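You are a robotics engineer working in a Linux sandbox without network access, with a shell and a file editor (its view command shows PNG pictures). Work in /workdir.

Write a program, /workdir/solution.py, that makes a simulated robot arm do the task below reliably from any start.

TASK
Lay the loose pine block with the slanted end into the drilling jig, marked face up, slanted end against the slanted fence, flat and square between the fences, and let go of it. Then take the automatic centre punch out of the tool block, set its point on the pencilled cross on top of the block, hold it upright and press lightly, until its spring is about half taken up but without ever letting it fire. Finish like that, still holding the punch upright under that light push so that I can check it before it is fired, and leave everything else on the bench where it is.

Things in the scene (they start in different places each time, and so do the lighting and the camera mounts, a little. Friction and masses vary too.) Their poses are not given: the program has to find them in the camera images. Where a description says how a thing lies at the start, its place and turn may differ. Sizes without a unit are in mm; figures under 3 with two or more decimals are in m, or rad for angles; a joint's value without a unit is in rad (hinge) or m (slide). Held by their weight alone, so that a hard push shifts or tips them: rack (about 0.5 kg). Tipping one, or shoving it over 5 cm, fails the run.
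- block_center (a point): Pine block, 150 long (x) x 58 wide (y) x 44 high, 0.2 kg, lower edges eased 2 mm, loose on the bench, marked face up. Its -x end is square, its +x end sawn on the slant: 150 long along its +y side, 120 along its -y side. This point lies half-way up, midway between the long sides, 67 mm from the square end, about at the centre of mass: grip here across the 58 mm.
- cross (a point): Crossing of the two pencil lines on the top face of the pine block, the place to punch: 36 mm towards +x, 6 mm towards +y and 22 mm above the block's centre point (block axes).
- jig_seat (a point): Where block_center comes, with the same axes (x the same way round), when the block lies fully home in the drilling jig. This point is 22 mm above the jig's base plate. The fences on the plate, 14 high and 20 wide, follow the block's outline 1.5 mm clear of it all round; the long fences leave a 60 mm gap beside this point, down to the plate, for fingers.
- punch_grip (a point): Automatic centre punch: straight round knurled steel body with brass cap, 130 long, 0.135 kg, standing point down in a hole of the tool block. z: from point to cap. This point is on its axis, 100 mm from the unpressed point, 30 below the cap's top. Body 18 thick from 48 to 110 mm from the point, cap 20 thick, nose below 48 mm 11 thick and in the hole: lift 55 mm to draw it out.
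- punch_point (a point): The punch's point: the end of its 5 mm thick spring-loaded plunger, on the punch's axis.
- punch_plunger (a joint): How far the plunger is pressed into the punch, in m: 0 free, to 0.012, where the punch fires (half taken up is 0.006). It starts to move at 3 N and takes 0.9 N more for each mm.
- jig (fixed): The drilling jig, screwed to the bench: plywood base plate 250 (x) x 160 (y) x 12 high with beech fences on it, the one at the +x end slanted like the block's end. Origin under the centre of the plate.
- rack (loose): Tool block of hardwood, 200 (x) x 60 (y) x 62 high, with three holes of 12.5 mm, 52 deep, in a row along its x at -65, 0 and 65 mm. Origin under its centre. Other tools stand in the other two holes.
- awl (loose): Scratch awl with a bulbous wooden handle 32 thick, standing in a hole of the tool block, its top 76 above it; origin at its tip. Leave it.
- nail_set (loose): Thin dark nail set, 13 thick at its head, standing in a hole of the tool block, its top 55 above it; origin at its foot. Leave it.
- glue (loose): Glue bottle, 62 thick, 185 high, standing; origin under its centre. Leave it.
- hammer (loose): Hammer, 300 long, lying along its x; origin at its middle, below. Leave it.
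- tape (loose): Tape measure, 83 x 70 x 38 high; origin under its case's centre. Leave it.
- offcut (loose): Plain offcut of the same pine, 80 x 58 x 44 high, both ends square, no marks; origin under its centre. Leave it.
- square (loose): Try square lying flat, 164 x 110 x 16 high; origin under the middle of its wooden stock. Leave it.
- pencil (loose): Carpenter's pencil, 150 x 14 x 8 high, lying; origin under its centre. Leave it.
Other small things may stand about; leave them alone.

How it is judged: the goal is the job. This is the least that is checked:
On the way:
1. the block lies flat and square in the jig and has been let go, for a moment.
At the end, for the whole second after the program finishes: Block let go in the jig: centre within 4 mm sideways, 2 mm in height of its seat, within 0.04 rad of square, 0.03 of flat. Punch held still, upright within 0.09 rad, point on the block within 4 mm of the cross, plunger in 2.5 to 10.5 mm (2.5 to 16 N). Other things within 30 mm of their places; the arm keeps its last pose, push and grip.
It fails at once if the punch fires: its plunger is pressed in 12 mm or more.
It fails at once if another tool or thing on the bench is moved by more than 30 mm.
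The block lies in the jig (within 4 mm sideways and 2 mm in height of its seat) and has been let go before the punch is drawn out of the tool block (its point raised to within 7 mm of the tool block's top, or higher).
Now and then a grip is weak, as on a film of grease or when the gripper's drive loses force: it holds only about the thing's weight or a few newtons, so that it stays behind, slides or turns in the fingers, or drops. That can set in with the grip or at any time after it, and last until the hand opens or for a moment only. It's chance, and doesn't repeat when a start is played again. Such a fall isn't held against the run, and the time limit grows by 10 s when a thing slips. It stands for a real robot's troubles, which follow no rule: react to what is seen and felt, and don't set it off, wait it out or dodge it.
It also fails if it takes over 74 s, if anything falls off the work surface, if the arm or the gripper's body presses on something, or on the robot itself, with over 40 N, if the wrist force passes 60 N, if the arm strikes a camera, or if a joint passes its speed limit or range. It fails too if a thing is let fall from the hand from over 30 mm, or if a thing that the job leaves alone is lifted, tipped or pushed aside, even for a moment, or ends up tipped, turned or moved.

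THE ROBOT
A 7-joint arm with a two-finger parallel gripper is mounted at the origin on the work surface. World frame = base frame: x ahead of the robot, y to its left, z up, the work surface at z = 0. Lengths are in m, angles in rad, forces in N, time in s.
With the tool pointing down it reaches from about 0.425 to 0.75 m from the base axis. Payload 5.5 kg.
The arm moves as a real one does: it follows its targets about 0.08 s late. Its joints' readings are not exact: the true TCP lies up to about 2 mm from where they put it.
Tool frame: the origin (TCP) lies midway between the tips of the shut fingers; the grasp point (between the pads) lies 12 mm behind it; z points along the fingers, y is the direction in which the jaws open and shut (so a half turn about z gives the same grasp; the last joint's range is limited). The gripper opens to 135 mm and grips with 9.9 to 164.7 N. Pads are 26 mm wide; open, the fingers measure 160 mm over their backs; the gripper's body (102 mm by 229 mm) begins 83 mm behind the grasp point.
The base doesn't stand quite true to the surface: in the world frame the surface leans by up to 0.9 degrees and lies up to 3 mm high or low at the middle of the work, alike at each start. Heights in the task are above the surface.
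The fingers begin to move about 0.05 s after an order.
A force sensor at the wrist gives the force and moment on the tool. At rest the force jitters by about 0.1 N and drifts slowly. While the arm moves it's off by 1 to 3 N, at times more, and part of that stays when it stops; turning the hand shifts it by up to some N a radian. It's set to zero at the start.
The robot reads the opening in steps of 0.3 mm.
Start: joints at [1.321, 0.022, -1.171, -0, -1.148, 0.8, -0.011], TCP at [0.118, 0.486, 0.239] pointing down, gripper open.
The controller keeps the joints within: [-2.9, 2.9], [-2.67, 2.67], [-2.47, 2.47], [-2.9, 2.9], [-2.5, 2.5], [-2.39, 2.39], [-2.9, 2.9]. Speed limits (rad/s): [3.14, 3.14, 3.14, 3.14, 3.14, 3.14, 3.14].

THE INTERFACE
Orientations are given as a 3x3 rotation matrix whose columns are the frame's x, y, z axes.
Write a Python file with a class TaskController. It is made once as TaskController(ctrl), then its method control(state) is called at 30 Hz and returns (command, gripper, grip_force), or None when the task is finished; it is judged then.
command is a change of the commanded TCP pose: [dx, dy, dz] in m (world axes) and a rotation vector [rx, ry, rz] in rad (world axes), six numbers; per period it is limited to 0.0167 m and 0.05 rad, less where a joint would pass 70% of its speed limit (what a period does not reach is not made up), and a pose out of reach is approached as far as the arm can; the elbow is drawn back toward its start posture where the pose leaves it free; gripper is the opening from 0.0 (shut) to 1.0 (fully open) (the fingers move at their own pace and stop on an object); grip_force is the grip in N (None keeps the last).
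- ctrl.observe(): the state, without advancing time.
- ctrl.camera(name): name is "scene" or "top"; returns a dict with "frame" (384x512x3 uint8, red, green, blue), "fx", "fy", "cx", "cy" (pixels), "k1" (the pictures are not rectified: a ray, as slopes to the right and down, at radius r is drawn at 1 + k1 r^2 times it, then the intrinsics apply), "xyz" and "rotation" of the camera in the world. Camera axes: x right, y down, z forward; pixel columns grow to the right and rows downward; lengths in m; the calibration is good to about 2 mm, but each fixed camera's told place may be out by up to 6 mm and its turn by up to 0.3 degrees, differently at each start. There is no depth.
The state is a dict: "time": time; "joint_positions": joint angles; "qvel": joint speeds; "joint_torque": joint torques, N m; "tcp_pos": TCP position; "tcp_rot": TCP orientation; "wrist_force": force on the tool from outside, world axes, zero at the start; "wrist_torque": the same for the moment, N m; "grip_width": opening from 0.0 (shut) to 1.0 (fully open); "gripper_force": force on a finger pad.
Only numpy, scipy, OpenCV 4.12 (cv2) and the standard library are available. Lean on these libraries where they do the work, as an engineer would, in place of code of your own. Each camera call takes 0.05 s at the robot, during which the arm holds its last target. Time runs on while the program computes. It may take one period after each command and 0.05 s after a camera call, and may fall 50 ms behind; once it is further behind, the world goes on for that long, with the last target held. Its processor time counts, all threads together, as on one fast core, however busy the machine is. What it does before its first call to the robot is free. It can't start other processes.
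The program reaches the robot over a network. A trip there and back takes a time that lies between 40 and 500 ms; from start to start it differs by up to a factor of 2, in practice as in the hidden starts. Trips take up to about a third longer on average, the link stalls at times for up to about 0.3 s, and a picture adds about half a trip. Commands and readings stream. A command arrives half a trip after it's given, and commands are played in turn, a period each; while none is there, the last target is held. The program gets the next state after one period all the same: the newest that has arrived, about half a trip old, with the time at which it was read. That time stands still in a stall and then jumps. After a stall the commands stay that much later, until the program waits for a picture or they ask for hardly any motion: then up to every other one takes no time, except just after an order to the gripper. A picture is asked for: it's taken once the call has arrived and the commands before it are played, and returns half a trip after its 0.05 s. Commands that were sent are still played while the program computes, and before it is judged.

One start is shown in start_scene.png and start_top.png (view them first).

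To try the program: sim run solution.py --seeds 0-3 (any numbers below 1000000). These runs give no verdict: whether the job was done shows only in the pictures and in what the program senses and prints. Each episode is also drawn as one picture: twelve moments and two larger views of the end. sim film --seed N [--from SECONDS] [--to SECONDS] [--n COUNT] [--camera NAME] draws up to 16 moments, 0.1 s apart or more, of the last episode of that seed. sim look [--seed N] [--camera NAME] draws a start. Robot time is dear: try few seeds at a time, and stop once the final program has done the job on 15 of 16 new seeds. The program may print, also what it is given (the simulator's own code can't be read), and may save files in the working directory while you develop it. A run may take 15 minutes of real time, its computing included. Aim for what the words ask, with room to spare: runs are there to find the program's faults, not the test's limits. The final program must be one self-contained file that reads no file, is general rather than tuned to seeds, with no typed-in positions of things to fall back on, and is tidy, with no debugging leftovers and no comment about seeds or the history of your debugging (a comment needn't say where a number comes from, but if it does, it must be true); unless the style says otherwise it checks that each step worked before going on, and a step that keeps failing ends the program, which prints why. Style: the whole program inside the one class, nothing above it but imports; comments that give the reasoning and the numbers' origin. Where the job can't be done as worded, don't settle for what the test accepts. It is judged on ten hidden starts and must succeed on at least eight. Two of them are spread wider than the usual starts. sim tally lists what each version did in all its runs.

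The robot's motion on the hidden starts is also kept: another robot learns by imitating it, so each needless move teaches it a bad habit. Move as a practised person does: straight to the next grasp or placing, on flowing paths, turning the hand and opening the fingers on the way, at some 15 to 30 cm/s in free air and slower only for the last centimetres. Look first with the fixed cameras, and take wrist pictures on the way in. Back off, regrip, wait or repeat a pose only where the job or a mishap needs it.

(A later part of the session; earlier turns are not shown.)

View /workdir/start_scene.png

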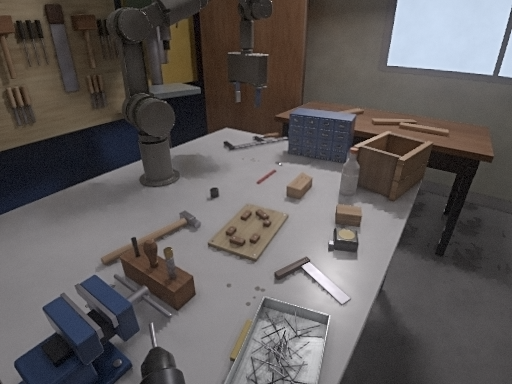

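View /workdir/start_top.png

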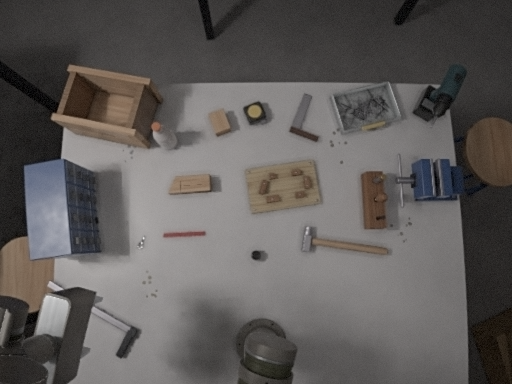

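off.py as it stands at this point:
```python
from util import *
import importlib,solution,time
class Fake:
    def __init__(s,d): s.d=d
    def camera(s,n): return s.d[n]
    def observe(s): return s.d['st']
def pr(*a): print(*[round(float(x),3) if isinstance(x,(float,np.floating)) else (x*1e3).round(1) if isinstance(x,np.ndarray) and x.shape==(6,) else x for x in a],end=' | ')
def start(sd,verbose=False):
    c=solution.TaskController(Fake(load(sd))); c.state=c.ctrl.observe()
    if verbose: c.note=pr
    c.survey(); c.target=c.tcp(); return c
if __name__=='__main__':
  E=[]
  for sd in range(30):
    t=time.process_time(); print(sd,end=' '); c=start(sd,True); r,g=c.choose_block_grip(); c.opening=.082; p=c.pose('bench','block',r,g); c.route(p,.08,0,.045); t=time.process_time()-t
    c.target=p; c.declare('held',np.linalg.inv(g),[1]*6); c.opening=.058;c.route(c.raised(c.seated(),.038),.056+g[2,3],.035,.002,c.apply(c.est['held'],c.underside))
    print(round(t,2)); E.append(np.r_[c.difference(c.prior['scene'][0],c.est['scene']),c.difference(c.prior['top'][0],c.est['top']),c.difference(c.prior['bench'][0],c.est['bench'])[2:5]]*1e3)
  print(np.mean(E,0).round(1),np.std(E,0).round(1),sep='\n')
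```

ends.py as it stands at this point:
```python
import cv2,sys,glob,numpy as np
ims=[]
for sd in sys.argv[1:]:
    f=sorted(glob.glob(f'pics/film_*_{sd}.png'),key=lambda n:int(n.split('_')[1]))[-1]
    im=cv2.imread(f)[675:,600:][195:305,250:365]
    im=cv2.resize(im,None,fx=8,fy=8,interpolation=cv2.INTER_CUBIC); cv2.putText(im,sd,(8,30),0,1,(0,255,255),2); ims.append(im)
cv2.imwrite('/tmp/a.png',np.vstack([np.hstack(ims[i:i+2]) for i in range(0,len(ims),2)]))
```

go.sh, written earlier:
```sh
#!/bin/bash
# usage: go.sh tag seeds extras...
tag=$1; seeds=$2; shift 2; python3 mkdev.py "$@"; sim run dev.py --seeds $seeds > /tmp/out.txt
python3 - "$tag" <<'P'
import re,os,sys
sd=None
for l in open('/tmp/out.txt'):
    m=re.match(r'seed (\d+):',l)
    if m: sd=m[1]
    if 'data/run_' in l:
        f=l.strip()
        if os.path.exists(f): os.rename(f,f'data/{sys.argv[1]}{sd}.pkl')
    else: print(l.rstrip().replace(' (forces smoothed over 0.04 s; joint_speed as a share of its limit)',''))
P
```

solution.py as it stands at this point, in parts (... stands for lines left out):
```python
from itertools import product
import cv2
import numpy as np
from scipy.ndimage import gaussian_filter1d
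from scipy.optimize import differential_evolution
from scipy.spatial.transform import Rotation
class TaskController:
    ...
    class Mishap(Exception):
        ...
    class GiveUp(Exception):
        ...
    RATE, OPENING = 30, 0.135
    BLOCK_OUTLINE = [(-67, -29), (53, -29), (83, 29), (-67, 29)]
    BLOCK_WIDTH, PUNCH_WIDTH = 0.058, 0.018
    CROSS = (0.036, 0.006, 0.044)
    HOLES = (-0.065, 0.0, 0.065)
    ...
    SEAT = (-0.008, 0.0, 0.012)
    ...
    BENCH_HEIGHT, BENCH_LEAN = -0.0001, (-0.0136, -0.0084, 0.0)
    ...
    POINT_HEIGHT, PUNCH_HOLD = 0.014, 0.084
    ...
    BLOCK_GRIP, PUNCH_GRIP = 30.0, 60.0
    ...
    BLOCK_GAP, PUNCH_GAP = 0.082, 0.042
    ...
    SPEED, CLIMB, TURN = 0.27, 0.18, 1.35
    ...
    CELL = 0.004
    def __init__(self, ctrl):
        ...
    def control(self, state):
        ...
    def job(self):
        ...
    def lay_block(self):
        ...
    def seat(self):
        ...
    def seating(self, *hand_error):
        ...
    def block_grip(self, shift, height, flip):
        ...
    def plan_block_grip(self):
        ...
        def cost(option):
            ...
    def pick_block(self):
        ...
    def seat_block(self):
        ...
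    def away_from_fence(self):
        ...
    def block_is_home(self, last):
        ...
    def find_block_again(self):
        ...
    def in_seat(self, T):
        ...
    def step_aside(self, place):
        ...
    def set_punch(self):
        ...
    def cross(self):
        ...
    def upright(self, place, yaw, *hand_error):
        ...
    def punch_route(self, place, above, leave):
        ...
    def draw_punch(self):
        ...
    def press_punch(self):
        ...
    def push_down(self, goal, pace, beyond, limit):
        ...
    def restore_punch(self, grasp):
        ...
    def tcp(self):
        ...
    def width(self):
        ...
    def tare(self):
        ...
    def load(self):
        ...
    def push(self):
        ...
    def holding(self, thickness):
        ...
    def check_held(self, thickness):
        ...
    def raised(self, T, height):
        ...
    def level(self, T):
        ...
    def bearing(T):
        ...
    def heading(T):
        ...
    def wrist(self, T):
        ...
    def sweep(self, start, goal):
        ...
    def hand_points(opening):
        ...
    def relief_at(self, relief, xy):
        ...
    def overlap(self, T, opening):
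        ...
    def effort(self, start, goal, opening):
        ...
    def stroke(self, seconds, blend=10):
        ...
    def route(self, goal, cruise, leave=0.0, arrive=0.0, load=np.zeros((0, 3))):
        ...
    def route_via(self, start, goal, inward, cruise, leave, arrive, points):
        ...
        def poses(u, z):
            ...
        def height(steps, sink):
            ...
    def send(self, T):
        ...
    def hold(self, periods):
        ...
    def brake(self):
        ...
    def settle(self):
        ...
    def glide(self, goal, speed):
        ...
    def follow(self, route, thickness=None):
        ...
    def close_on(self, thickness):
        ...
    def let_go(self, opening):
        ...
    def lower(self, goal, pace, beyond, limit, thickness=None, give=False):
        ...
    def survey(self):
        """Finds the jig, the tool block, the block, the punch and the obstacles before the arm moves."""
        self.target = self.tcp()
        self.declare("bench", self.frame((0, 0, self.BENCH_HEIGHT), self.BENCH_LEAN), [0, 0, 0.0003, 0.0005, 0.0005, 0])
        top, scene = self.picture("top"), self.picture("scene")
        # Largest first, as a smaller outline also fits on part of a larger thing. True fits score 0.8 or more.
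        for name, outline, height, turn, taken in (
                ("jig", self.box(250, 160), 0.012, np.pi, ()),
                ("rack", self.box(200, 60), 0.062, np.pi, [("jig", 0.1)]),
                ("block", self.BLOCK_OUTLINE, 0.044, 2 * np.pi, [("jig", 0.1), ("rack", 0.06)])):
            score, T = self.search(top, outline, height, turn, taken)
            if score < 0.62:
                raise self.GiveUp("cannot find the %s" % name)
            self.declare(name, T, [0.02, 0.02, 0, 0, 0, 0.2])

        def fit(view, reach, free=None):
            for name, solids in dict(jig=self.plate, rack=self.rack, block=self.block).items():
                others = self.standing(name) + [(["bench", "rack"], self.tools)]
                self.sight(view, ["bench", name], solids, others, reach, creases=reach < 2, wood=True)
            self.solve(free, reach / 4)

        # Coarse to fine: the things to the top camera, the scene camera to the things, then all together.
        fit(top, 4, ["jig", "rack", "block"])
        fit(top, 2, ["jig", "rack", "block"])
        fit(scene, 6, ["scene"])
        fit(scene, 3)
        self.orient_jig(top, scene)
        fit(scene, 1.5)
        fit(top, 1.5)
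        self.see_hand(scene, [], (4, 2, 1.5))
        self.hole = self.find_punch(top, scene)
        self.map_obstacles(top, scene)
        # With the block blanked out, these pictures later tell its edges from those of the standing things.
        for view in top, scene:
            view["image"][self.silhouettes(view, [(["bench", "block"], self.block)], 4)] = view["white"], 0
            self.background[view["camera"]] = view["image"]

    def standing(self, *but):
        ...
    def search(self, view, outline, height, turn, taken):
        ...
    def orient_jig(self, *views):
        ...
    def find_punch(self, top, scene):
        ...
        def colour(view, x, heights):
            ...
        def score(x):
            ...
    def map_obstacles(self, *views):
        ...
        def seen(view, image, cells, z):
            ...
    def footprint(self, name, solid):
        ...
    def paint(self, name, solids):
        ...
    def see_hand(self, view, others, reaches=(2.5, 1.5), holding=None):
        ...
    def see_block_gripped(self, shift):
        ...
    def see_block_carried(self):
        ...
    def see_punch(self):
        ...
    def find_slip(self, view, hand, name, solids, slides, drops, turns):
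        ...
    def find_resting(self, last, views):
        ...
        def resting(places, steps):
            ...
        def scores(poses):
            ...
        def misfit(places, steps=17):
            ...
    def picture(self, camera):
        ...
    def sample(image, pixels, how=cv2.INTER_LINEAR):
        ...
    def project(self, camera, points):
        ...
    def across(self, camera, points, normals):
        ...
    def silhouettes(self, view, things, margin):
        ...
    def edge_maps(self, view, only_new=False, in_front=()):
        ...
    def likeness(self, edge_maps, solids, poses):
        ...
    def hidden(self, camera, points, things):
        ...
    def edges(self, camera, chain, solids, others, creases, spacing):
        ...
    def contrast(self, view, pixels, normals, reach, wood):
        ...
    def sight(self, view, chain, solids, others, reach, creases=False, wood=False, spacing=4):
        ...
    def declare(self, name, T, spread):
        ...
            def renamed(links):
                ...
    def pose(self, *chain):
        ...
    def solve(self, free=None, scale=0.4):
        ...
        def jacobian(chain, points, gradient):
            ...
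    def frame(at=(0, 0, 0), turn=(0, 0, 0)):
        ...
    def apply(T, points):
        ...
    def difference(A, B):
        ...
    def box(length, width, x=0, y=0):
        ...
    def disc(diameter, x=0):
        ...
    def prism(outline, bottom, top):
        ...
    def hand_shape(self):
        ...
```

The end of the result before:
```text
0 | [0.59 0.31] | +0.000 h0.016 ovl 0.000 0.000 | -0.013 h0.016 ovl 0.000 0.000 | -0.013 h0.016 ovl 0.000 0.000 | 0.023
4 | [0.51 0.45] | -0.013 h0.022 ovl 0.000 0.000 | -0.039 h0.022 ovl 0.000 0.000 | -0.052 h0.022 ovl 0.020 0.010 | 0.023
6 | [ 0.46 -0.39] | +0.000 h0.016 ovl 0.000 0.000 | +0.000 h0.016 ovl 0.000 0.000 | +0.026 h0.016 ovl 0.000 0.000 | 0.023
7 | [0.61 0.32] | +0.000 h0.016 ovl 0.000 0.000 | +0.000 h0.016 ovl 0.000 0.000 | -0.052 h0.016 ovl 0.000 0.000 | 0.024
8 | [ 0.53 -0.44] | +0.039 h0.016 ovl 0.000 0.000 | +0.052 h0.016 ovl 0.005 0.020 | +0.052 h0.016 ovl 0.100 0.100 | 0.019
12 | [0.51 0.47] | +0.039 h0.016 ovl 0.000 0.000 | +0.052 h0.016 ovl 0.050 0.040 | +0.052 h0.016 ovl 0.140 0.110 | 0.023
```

```bash
cd /workdir && ./go.sh j 214,8 x_slip.py; cat > scan.py <<'E'
from off import *
import subprocess,re,sys
d=load(0); c=start(0)
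for sd in range(int(sys.argv[1]),int(sys.argv[2])):
    f=re.search(r'/\S+png',subprocess.run(f'sim look --seed {sd} --camera top',shell=True,capture_output=True,text=True).stdout)[0]
    d['top']['frame']=cv2.imread(f)[...,::-1].copy(); c.ctrl.d=d; v=c.picture('top')
    for name,o,h,t,tk in (("jig", c.box(250, 160), 0.012, np.pi, ()),("rack", c.box(200, 60), 0.062, np.pi, [("jig", 0.1)]),("block", c.BLOCK_OUTLINE, 0.044, 2 * np.pi, [("jig", 0.1), ("rack", 0.06)])):
        s,c.est[name]=c.search(v,o,h,t,tk)
        if s<.78: print('LOW',sd,name,round(s,2))
    B=c.est['block']; ext=abs(B[1,3])+.114*abs(B[1,1])+.034*abs(B[1,0])
    if ext>.53: print(sd,B[:2,3].round(2),'extent %.3f'%ext,flush=True)
E
time python3 scan.py 300 380
```

```text
seed 214: ran (22.49 s, 0.73 s of it while the program computed)
  peaks: {'wrist_N': 11.97, 'joint_speed': 0.5}
  printed:
    0.26 grip -0.052 0.016 3.1416 overlap 0.0 0.0 at [0.41 0.45]
    3.86 closed 0.0578 29.9818
    5.27 GRIP CHANGE 17.7442 57.8365
    5.33 GRIP CHANGE 30.0011 57.8365
    7.52 carried [-3.92 -0.02 -2.04  0.23  1.03  1.61] [ -0.11  -0.    -2.01   0.   -11.31   0.  ]
    9.58 lower True 0.0003 [-0.33  0.04 -2.97  0.31 -1.25  0.29] [-1.04  1.16  5.02] 2.1s
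    Block: in the jig
    12.35 closed 0.0178 61.0867
    12.54 GRIP CHANGE 44.8616 17.8199
    Punch: the grip is weak
    15.06 lower False 0.0061 [-0.08  0.01  3.44  0.28 -1.36  0.14] [ 0.06 -0.75  3.44] 2.3s
    15.92 closed 0.0184 5.3386
    18.58 punch [ 1.13  0.66 21.17] tip x 0.0006 push -1.3233
    20.53 lower True 0.0057 [-0.14 -0.19  7.02  0.95 -2.22  0.18] [-0.31 -0.01  7.17] 1.9s
    21.07 punch [-0.07 -0.82 -7.51] tip x 0.0005 push 9.1044
    Punch: held 0.8 mm from the cross, leaning 0.009 rad, at 9.1 N (plunger in 6.8 mm)
seed 8: ran (21.21 s, 0.82 s of it while the program computed)
  peaks: {'wrist_N': 7.4, 'joint_speed': 0.3}
  printed:
    0.29 grip 0.052 0.016 3.1416 overlap 0.0 0.0 at [ 0.53 -0.44]
    6.75 closed 0.0578 29.9959
    9.82 carried [  1.31   0.03  -0.56  -2.04 -10.21   1.03] [ 0.09 -0.   -1.09 -0.   -9.23  0.  ]
    12.68 lower True 0.0001 [-0.21 -0.19  0.04  0.05 -0.59 -1.  ] [-0.55 -1.05  3.86] 2.9s
    Block: in the jig
    15.43 closed 0.0178 61.092
    17.53 punch [ 1.09  1.45 20.33] tip x -0.0005 push -1.5512
    19.39 lower True 0.0043 [-0.38  0.02  2.69  0.19 -3.16  1.13] [-0.17  1.58  7.03] 1.9s
    19.78 punch [ 0.49 -0.7  -4.18] tip x -0.0001 push 8.4735
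    Punch: held 0.9 mm from the cross, leaning 0.001 rad, at 8.5 N (plunger in 6.1 mm)
seed 8 drawn, picture: /workdir/pics/film_90_8.png
seed 214 drawn, picture: /workdir/pics/film_90_214.png
2 run
302 [ 0.52 -0.45] extent 0.565
308 [ 0.45 -0.48] extent 0.587
319 [0.51 0.42] extent 0.532
332 [ 0.48 -0.46] extent 0.577
LOW 333 rack 0.74
341 [ 0.56 -0.47] extent 0.584
355 [0.42 0.44] extent 0.553
LOW 358 block 0.78

real	3m23.893s
user	0m32.734s
sys	0m0.709s
```

```bash
cd /workdir && sed -i 's/True fits score 0.8 or more\./True fits score over 0.7./' solution.py && sed -n 108,185p solution.py && sed -n 740,860p solution.py; grep -n -i "seed\|debug\|note(" solution.py
```

```text
        raise self.GiveUp("the block did not get into the jig in five tries")

    def seat(self):
        return self.pose("bench", "jig", self.frame(self.SEAT))

    def seating(self, *hand_error):
        """The TCP pose at which the block, as it lies in the fingers, is in its seat."""
        return self.seat() @ np.linalg.inv(self.pose(*hand_error, "held", "slip"))

    def block_grip(self, shift, height, flip):
        """The opening, the pose to come down to, the pose to close at, and the TCP pose on the block.

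        With a `shift` the hand closes that far to one side, to keep its wide body off something tall, and
        the jaws draw the block over. Opening them wider gives up to 26 mm. For more, the hand comes down
        leaning away (its body's edge gains 118 mm a radian, its lower finger stays 6 mm above the bench)
        and straightens before it closes, since a leaning grip would cock the block.
        """
        lying, turned = self.pose("bench", "block"), self.frame(turn=(0, 0, flip)) @ self.down
        aside = np.clip(shift, -0.026, 0.026)
        lean = (shift - aside) / 0.118
        first = lying @ self.frame((0, aside, max(height, 0.006 + 0.08 * abs(lean))), (-lean, 0, 0)) @ turned
        grip = self.frame((0, 0, height)) @ turned
        return self.BLOCK_GAP + 2 * abs(aside), first, lying @ self.frame((0, shift, 0)) @ grip, grip

    def plan_block_grip(self):
        """Chooses the arguments of block_grip.

        The lowest grip is best: it puts the pads above the centre of mass with 28 mm of wood to slide
        on. Of the two half turns, the one with less turning on the way there and to the jig is taken.
        """
        def cost(option):
            shift, height, _ = option
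            opening, _, pick, grip = self.block_grip(*option)
            return (self.effort(self.target, pick, opening) + self.effort(pick, self.seat() @ grip, self.BLOCK_GAP)
                    + 100 * (height - 0.016) + 40 * abs(shift))

        on_bench = self.level(self.pose("bench", "block")) < 0.002
        shifts = np.arange(-4, 5) * 0.013 if on_bench else [0]
        return min(product(shifts, (0.016, 0.022, 0.028), (0, np.pi)), key=cost)

    def pick_block(self):
        """Grips the block and carries it to just above the jig."""
        shift, height, flip = self.plan_block_grip()
        self.opening, first, pick, grip = self.block_grip(shift, height, flip)
        yield from self.follow(self.route(first, cruise=0.08, arrive=0.045))
        if not np.allclose(first, pick):
            yield from self.glide(pick, 0.06)
        for _ in range(3):
            # "held" is the block in the fingers as gripped, "slip" what it moves there afterwards.
            # The jaws centre it and square it; along them and in pitch it may lie as it likes.
            self.declare("held", np.linalg.inv(grip), [0.01, 0.0002, 0.005, 0.003, 0.02, 0.003])
            self.declare("slip", np.eye(4), [0] * 6)
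            yield from self.close_on(self.BLOCK_WIDTH)
            self.see_block_gripped(shift)
            # The underside travels 56 mm up, over the 44 mm offcut and all lower things, and stops
            # 24 mm above the fences, which leaves room for a block that has slipped.
            route = self.route(self.raised(self.seating(), 0.038), cruise=0.056 + height, leave=0.035,
                               arrive=0.002, load=self.apply(self.est["held"], self.underside))
            if (yield from self.follow(route, self.BLOCK_WIDTH)):
                return
            print("Block: the grip is weak; setting it down to grip again")
            yield from self.lower(pick, ((0, 0.012), (0.012, 0.028)), 0, 8, self.BLOCK_WIDTH)
            yield from self.let_go(self.BLOCK_GAP)
            yield from self.glide(pick, 0.08)
        raise self.Mishap("the grip stays weak")

    def seat_block(self):
        """Corrects the aim by a picture, lowers the block between the fences and lets go."""
        yield from self.settle()
        self.check_held(self.BLOCK_WIDTH)
        error = self.see_block_carried()
        self.tare()
        goal = self.seating(error)
        pace = (0.002, 0.006, 0.018, 0.032), (0.006, 0.014, 0.014, 0.09)
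        for _ in range(4):
            touched, resisted = yield from self.lower(goal, pace, 0.006, 8, self.BLOCK_WIDTH, give=True)
            height = self.level(self.tcp()) - self.level(goal)
            if not (touched and 0.009 < height < 0.018):
            nozzle = self.grid[tuple(everywhere[orange.argmax()])]
            self.relief[np.linalg.norm(self.grid - nozzle, axis=2) < 0.036] = 0.185
        self.paint("jig", self.plate + self.fences)
        self.paint("rack", self.rack + [tool for x, tool in zip(self.HOLES, self.tools) if x != self.hole])
        # The punch is in the keep-out map only until the next painting, which comes when it is to be taken.
        without_punch = self.relief
        self.paint("rack", self.tools)
        self.relief = without_punch

    def footprint(self, name, solid):
        corners = (self.apply(self.est[name], solid["starts"])[:, :2] - self.grid[0, 0]) / self.CELL
        hull = cv2.convexHull(np.int32(np.round(16 * corners[:, ::-1])))
        return cv2.fillConvexPoly(np.zeros(self.relief.shape, np.uint8), hull, 1, shift=4)

    def paint(self, name, solids):
        """Adds a thing to the height map, and renews the keep-out map: the same, 12 mm wider all round."""
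        for solid in solids:
            top = self.apply(self.est[name], solid["starts"])[:, 2].max()
            self.relief = np.maximum(self.relief, np.float32(top) * self.footprint(name, solid))
        self.keep_out = cv2.dilate(self.relief, cv2.getStructuringElement(cv2.MORPH_ELLIPSE, (7, 7)))

    # ----------------------------------------------------------------------------------- looks on the way
    # These use the scene camera, because the arm hides its work from the top one.

    def see_hand(self, view, others, reaches=(2.5, 1.5), holding=None):
        """Fits the hand's outline. Returns its chain, and the hand as a thing that hides others.

        The chain is the read TCP pose and a small error frame of this picture's own; what the errors of
        all pictures have in common goes into the cameras and so into the things.
        """
        self.looks += 1
        hand = [self.tcp(), "hand %d" % self.looks]
        self.declare(hand[1], np.eye(4), [0.0006] * 3 + [0.002] * 3)
        plain, rest = self.hand_shape()
        others = others + [(hand, rest)] + ([(hand + [holding[0]], holding[1])] if holding else [])
        for reach in reaches:
            self.sight(view, hand, plain, others, reach)
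            self.solve(scale=reach / 4)
        return hand, [(hand, plain + rest)]

    def see_block_gripped(self, shift):
        """Measures the block in the fingers while it still lies on the bench."""
        view = self.picture("scene")
        hand, fingers = self.see_hand(view, self.standing())
        # Closing the jaws moves it only sideways: its place lengthwise and its ends' heights are as before,
        # though less surely the further it was drawn.
        points = np.array([(0, 0, 0), (-0.06, 0, 0), (0.06, 0, 0)])
        axes = self.pose("bench", "block")[:3, :3].T[[0, 2, 2]]
        self.ties = [(hand + ["held"], ["bench", "block"], points, axes, 0.0006 + 0.02 * abs(shift))]
        self.solve()
        for reach in (2, 1.5):
            self.sight(view, hand + ["held"], self.block, fingers + self.standing("block"), reach, creases=True)
            self.solve()

    def see_block_carried(self):
        """Measures the hand and the block above the jig. Returns the name of the hand's error frame."""
        view = self.picture("scene")
        hand, fingers = self.see_hand(view, self.standing("block"), holding=("held", self.block))
        moved = self.find_slip(view, hand, "held", self.block, np.arange(-0.006, 0.007, 0.003),
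                               np.arange(0, 0.026, 0.0025), np.arange(-0.4, 0.41, 0.04))
        if moved is None:
            self.declare("slip", np.eye(4), [0.0005, 0, 0.002, 0, 0.01, 0])
        else:
            print("Block: it has moved in the fingers; allowing for that")
            self.declare("slip", np.linalg.inv(self.est["held"]) @ moved, [0.003, 0, 0.003, 0, 0.04, 0])
        for reach in (1.5, 1.2):
            self.sight(view, hand + ["held", "slip"], self.block, fingers + self.standing("block"), reach, creases=True)
            self.solve(scale=reach / 4)
        return hand[1]

    def see_punch(self):
        """Measures the hand, the punch in it and the block below. Returns the hand's error frame's name."""
        view = self.picture("scene")
        hand, fingers = self.see_hand(view, self.standing())
        moved = self.find_slip(view, hand, "punch", self.punch, np.arange(-0.006, 0.007, 0.002), [0],
                               np.arange(-0.3, 0.31, 0.02))
        # Unless it has moved, all pictures of this grip count together: highlights can mislead a single one.
        if moved is not None:
            self.declare("punch", moved, [0.003, 0, 0, 0, 0.04, 0])
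        # Its visible parts are only a few pixels long, so their edges are sampled closely.
        for reach in (2, 1.2):
            self.sight(view, hand + ["punch"], self.punch, fingers, reach, spacing=1.5)
            self.solve(["punch"], 0.6)
        others = fingers + [(hand + ["punch"], self.punch), (["bench", "jig"], self.fences)] + self.standing("block")
        self.sight(view, ["bench", "block"], self.block, others, 1.2, creases=True)
        self.solve()
        return hand[1]

    def find_slip(self, view, hand, name, solids, slides, drops, turns):
        """Tries the moves that a thing can make between flat pads, which are beyond an edge fit's reach.

        Returns its new pose in the hand, or None unless that fits 15 % better than the old one; by chance
        alone the best of the moves gains up to about 4 %.
        """
        moves = np.array([(0, 0, 0), *product(slides, drops, turns)])
        T, pads = np.tile(np.eye(4), (len(moves), 1, 1)), np.array([0, 0, -0.012])
        T[:, :3, :3] = Rotation.from_euler("y", moves[:, 2]).as_matrix()
        T[:, :3, 3] = np.insert(moves[:, :2], 1, 0, axis=1) + pads - T[:, :3, :3] @ pads
        side = np.sign(self.apply(np.linalg.inv(self.tcp()), self.est["scene"][:3, 3])[1])
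        in_front = [solid for solid in sum(self.hand_shape(), []) if solid["centre"][1] * side > -0.02]
        poses = T @ self.est[name]
        scores = self.likeness(self.edge_maps(view, True, [(hand, in_front)]), solids, self.pose(*hand) @ poses)
        return poses[scores.argmax()] if scores.max() > 1.15 * scores[0] else None

    def find_resting(self, last, views):
        """The pose and score of the loose block, within 60 mm and 0.6 rad of the pose `last`.

        Only its place and turn are searched for. Its height and tilt are those at which it would come to
        rest there on the height map, say with one end on a fence.
        """
        maps = [self.edge_maps(view, True, [([self.tcp()], sum(self.hand_shape(), []))]) for view in views]

        def resting(places, steps):
            T = np.tile(np.eye(4), (len(places), 1, 1))
            T[:, :2, 3], T[:, :3, :3] = places[:, :2], Rotation.from_euler("z", places[:, 2]).as_matrix()
            ground = self.relief_at(self.relief, self.apply(T, self.underside)[..., :2]).clip(max=0.062)
            # Of all slopes, the one that lets its centre lie lowest; a small bias prefers flat ones.
            slopes = np.array(list(product(np.linspace(-0.3, 0.3, steps), np.linspace(-0.5, 0.5, steps))))
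            rises = np.float32(slopes @ self.underside[:, :2].T)
            lifts = np.array([(ground - rise).max(1) for rise in rises]) + 0.002 * abs(slopes).sum(1)[:, None]
            tilts = Rotation.from_euler("yx", np.arctan(slopes[lifts.argmin(0)]) * (-1, 1))
```

```bash
cd /workdir && sim run solution.py --seeds 308,341,332,355 | sed 's/ (forces smoothed.*limit)//' | grep -v drawn; sim tally | tail -1; python3 ends.py 308 341 332 355
```

View /tmp/a.png

```text
seed 308: ran (19.24 s, 0.69 s of it while the program computed)
  peaks: {'wrist_N': 15.28, 'joint_speed': 0.31}
  printed:
    Block: in the jig
    Punch: held 0.4 mm from the cross, leaning 0.004 rad, at 8.5 N (plunger in 6.1 mm)
seed 341: stopped at 5.02 s: the force at the wrist passed 60 N (5.02 s, 0.52 s of it while the program computed)
  peaks: {'wrist_N': 66.44, 'joint_speed': 0.2}
seed 332: ran (22.14 s, 0.7 s of it while the program computed)
  peaks: {'wrist_N': 6.8, 'joint_speed': 0.23}
  printed:
    Block: in the jig
    Punch: held 1.5 mm from the cross, leaning 0.002 rad, at 8.0 N (plunger in 5.6 mm)
seed 355: ran (18.47 s, 0.74 s of it while the program computed)
  peaks: {'wrist_N': 31.46, 'joint_speed': 0.45}
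  printed:
    Block: in the jig
    Punch: held 0.2 mm from the cross, leaning 0.002 rad, at 8.7 N (plunger in 6.3 mm)
4 run
version 21, solution.py as it stands: 4 runs, on seeds 308,332,341,355; peak wrist force 66 N, highest fall 0 mm, largest shift of a thing to be left alone 1 mm
```

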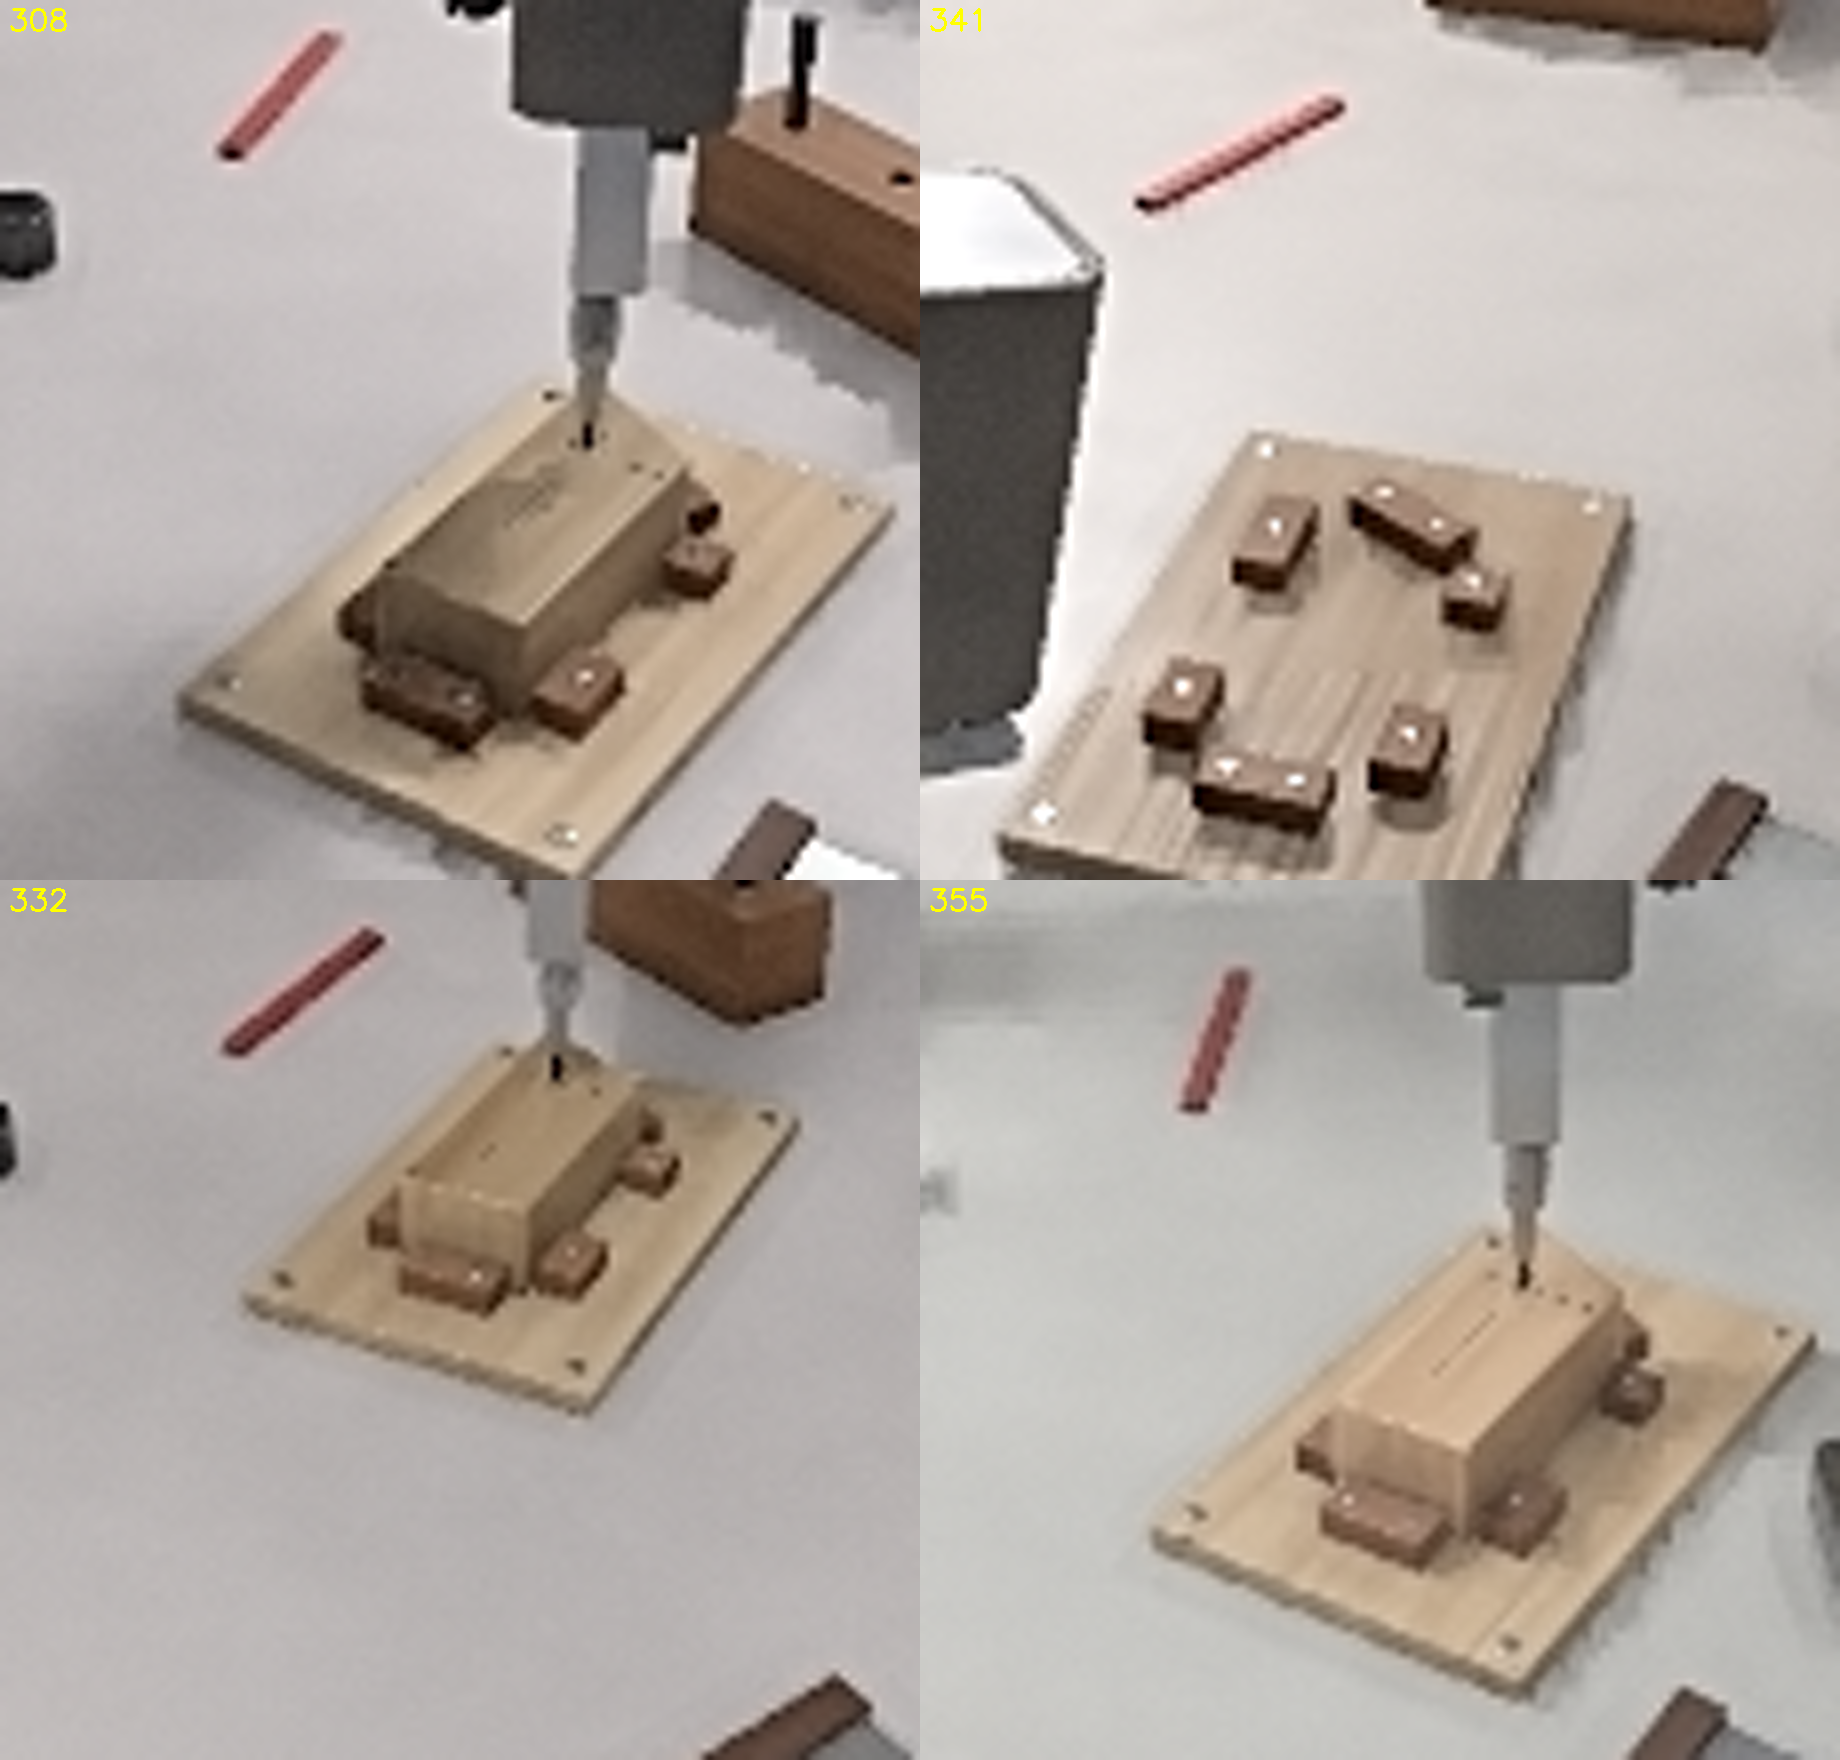

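```bash
cd /workdir && sim film --seed 341 --from 4.8 --to 5.02 --n 2; sim look --seed 341 --camera top; sim look --seed 341 --camera scene; sim film --seed 355 --from 2.2 --to 3.7 --n 16; python3 - <<'E'
import cv2,numpy as np,glob,os
L=sorted(glob.glob('pics/look_*.png'),key=os.path.getmtime)[-2:]; P=sorted(glob.glob('pics/part_*_341.png'),key=os.path.getmtime)[-1]
t=cv2.imread(L[0])[120:260,340:480]; s=cv2.imread(L[1])[220:360,80:220]; p=cv2.imread(P)
r=lambda im:cv2.resize(im,(800,800),interpolation=cv2.INTER_CUBIC)
cv2.imwrite('/tmp/a.png',np.vstack([np.hstack([r(t),r(s)]),np.hstack([r(p[200:420,80:300]),r(p[200:420,680:900])])]))
E
```

View /tmp/a.png

```text
picture: /workdir/pics/part_6_341.png
picture: /workdir/pics/look_165.png
picture: /workdir/pics/look_166.png
picture: /workdir/pics/part_7_355.png
```

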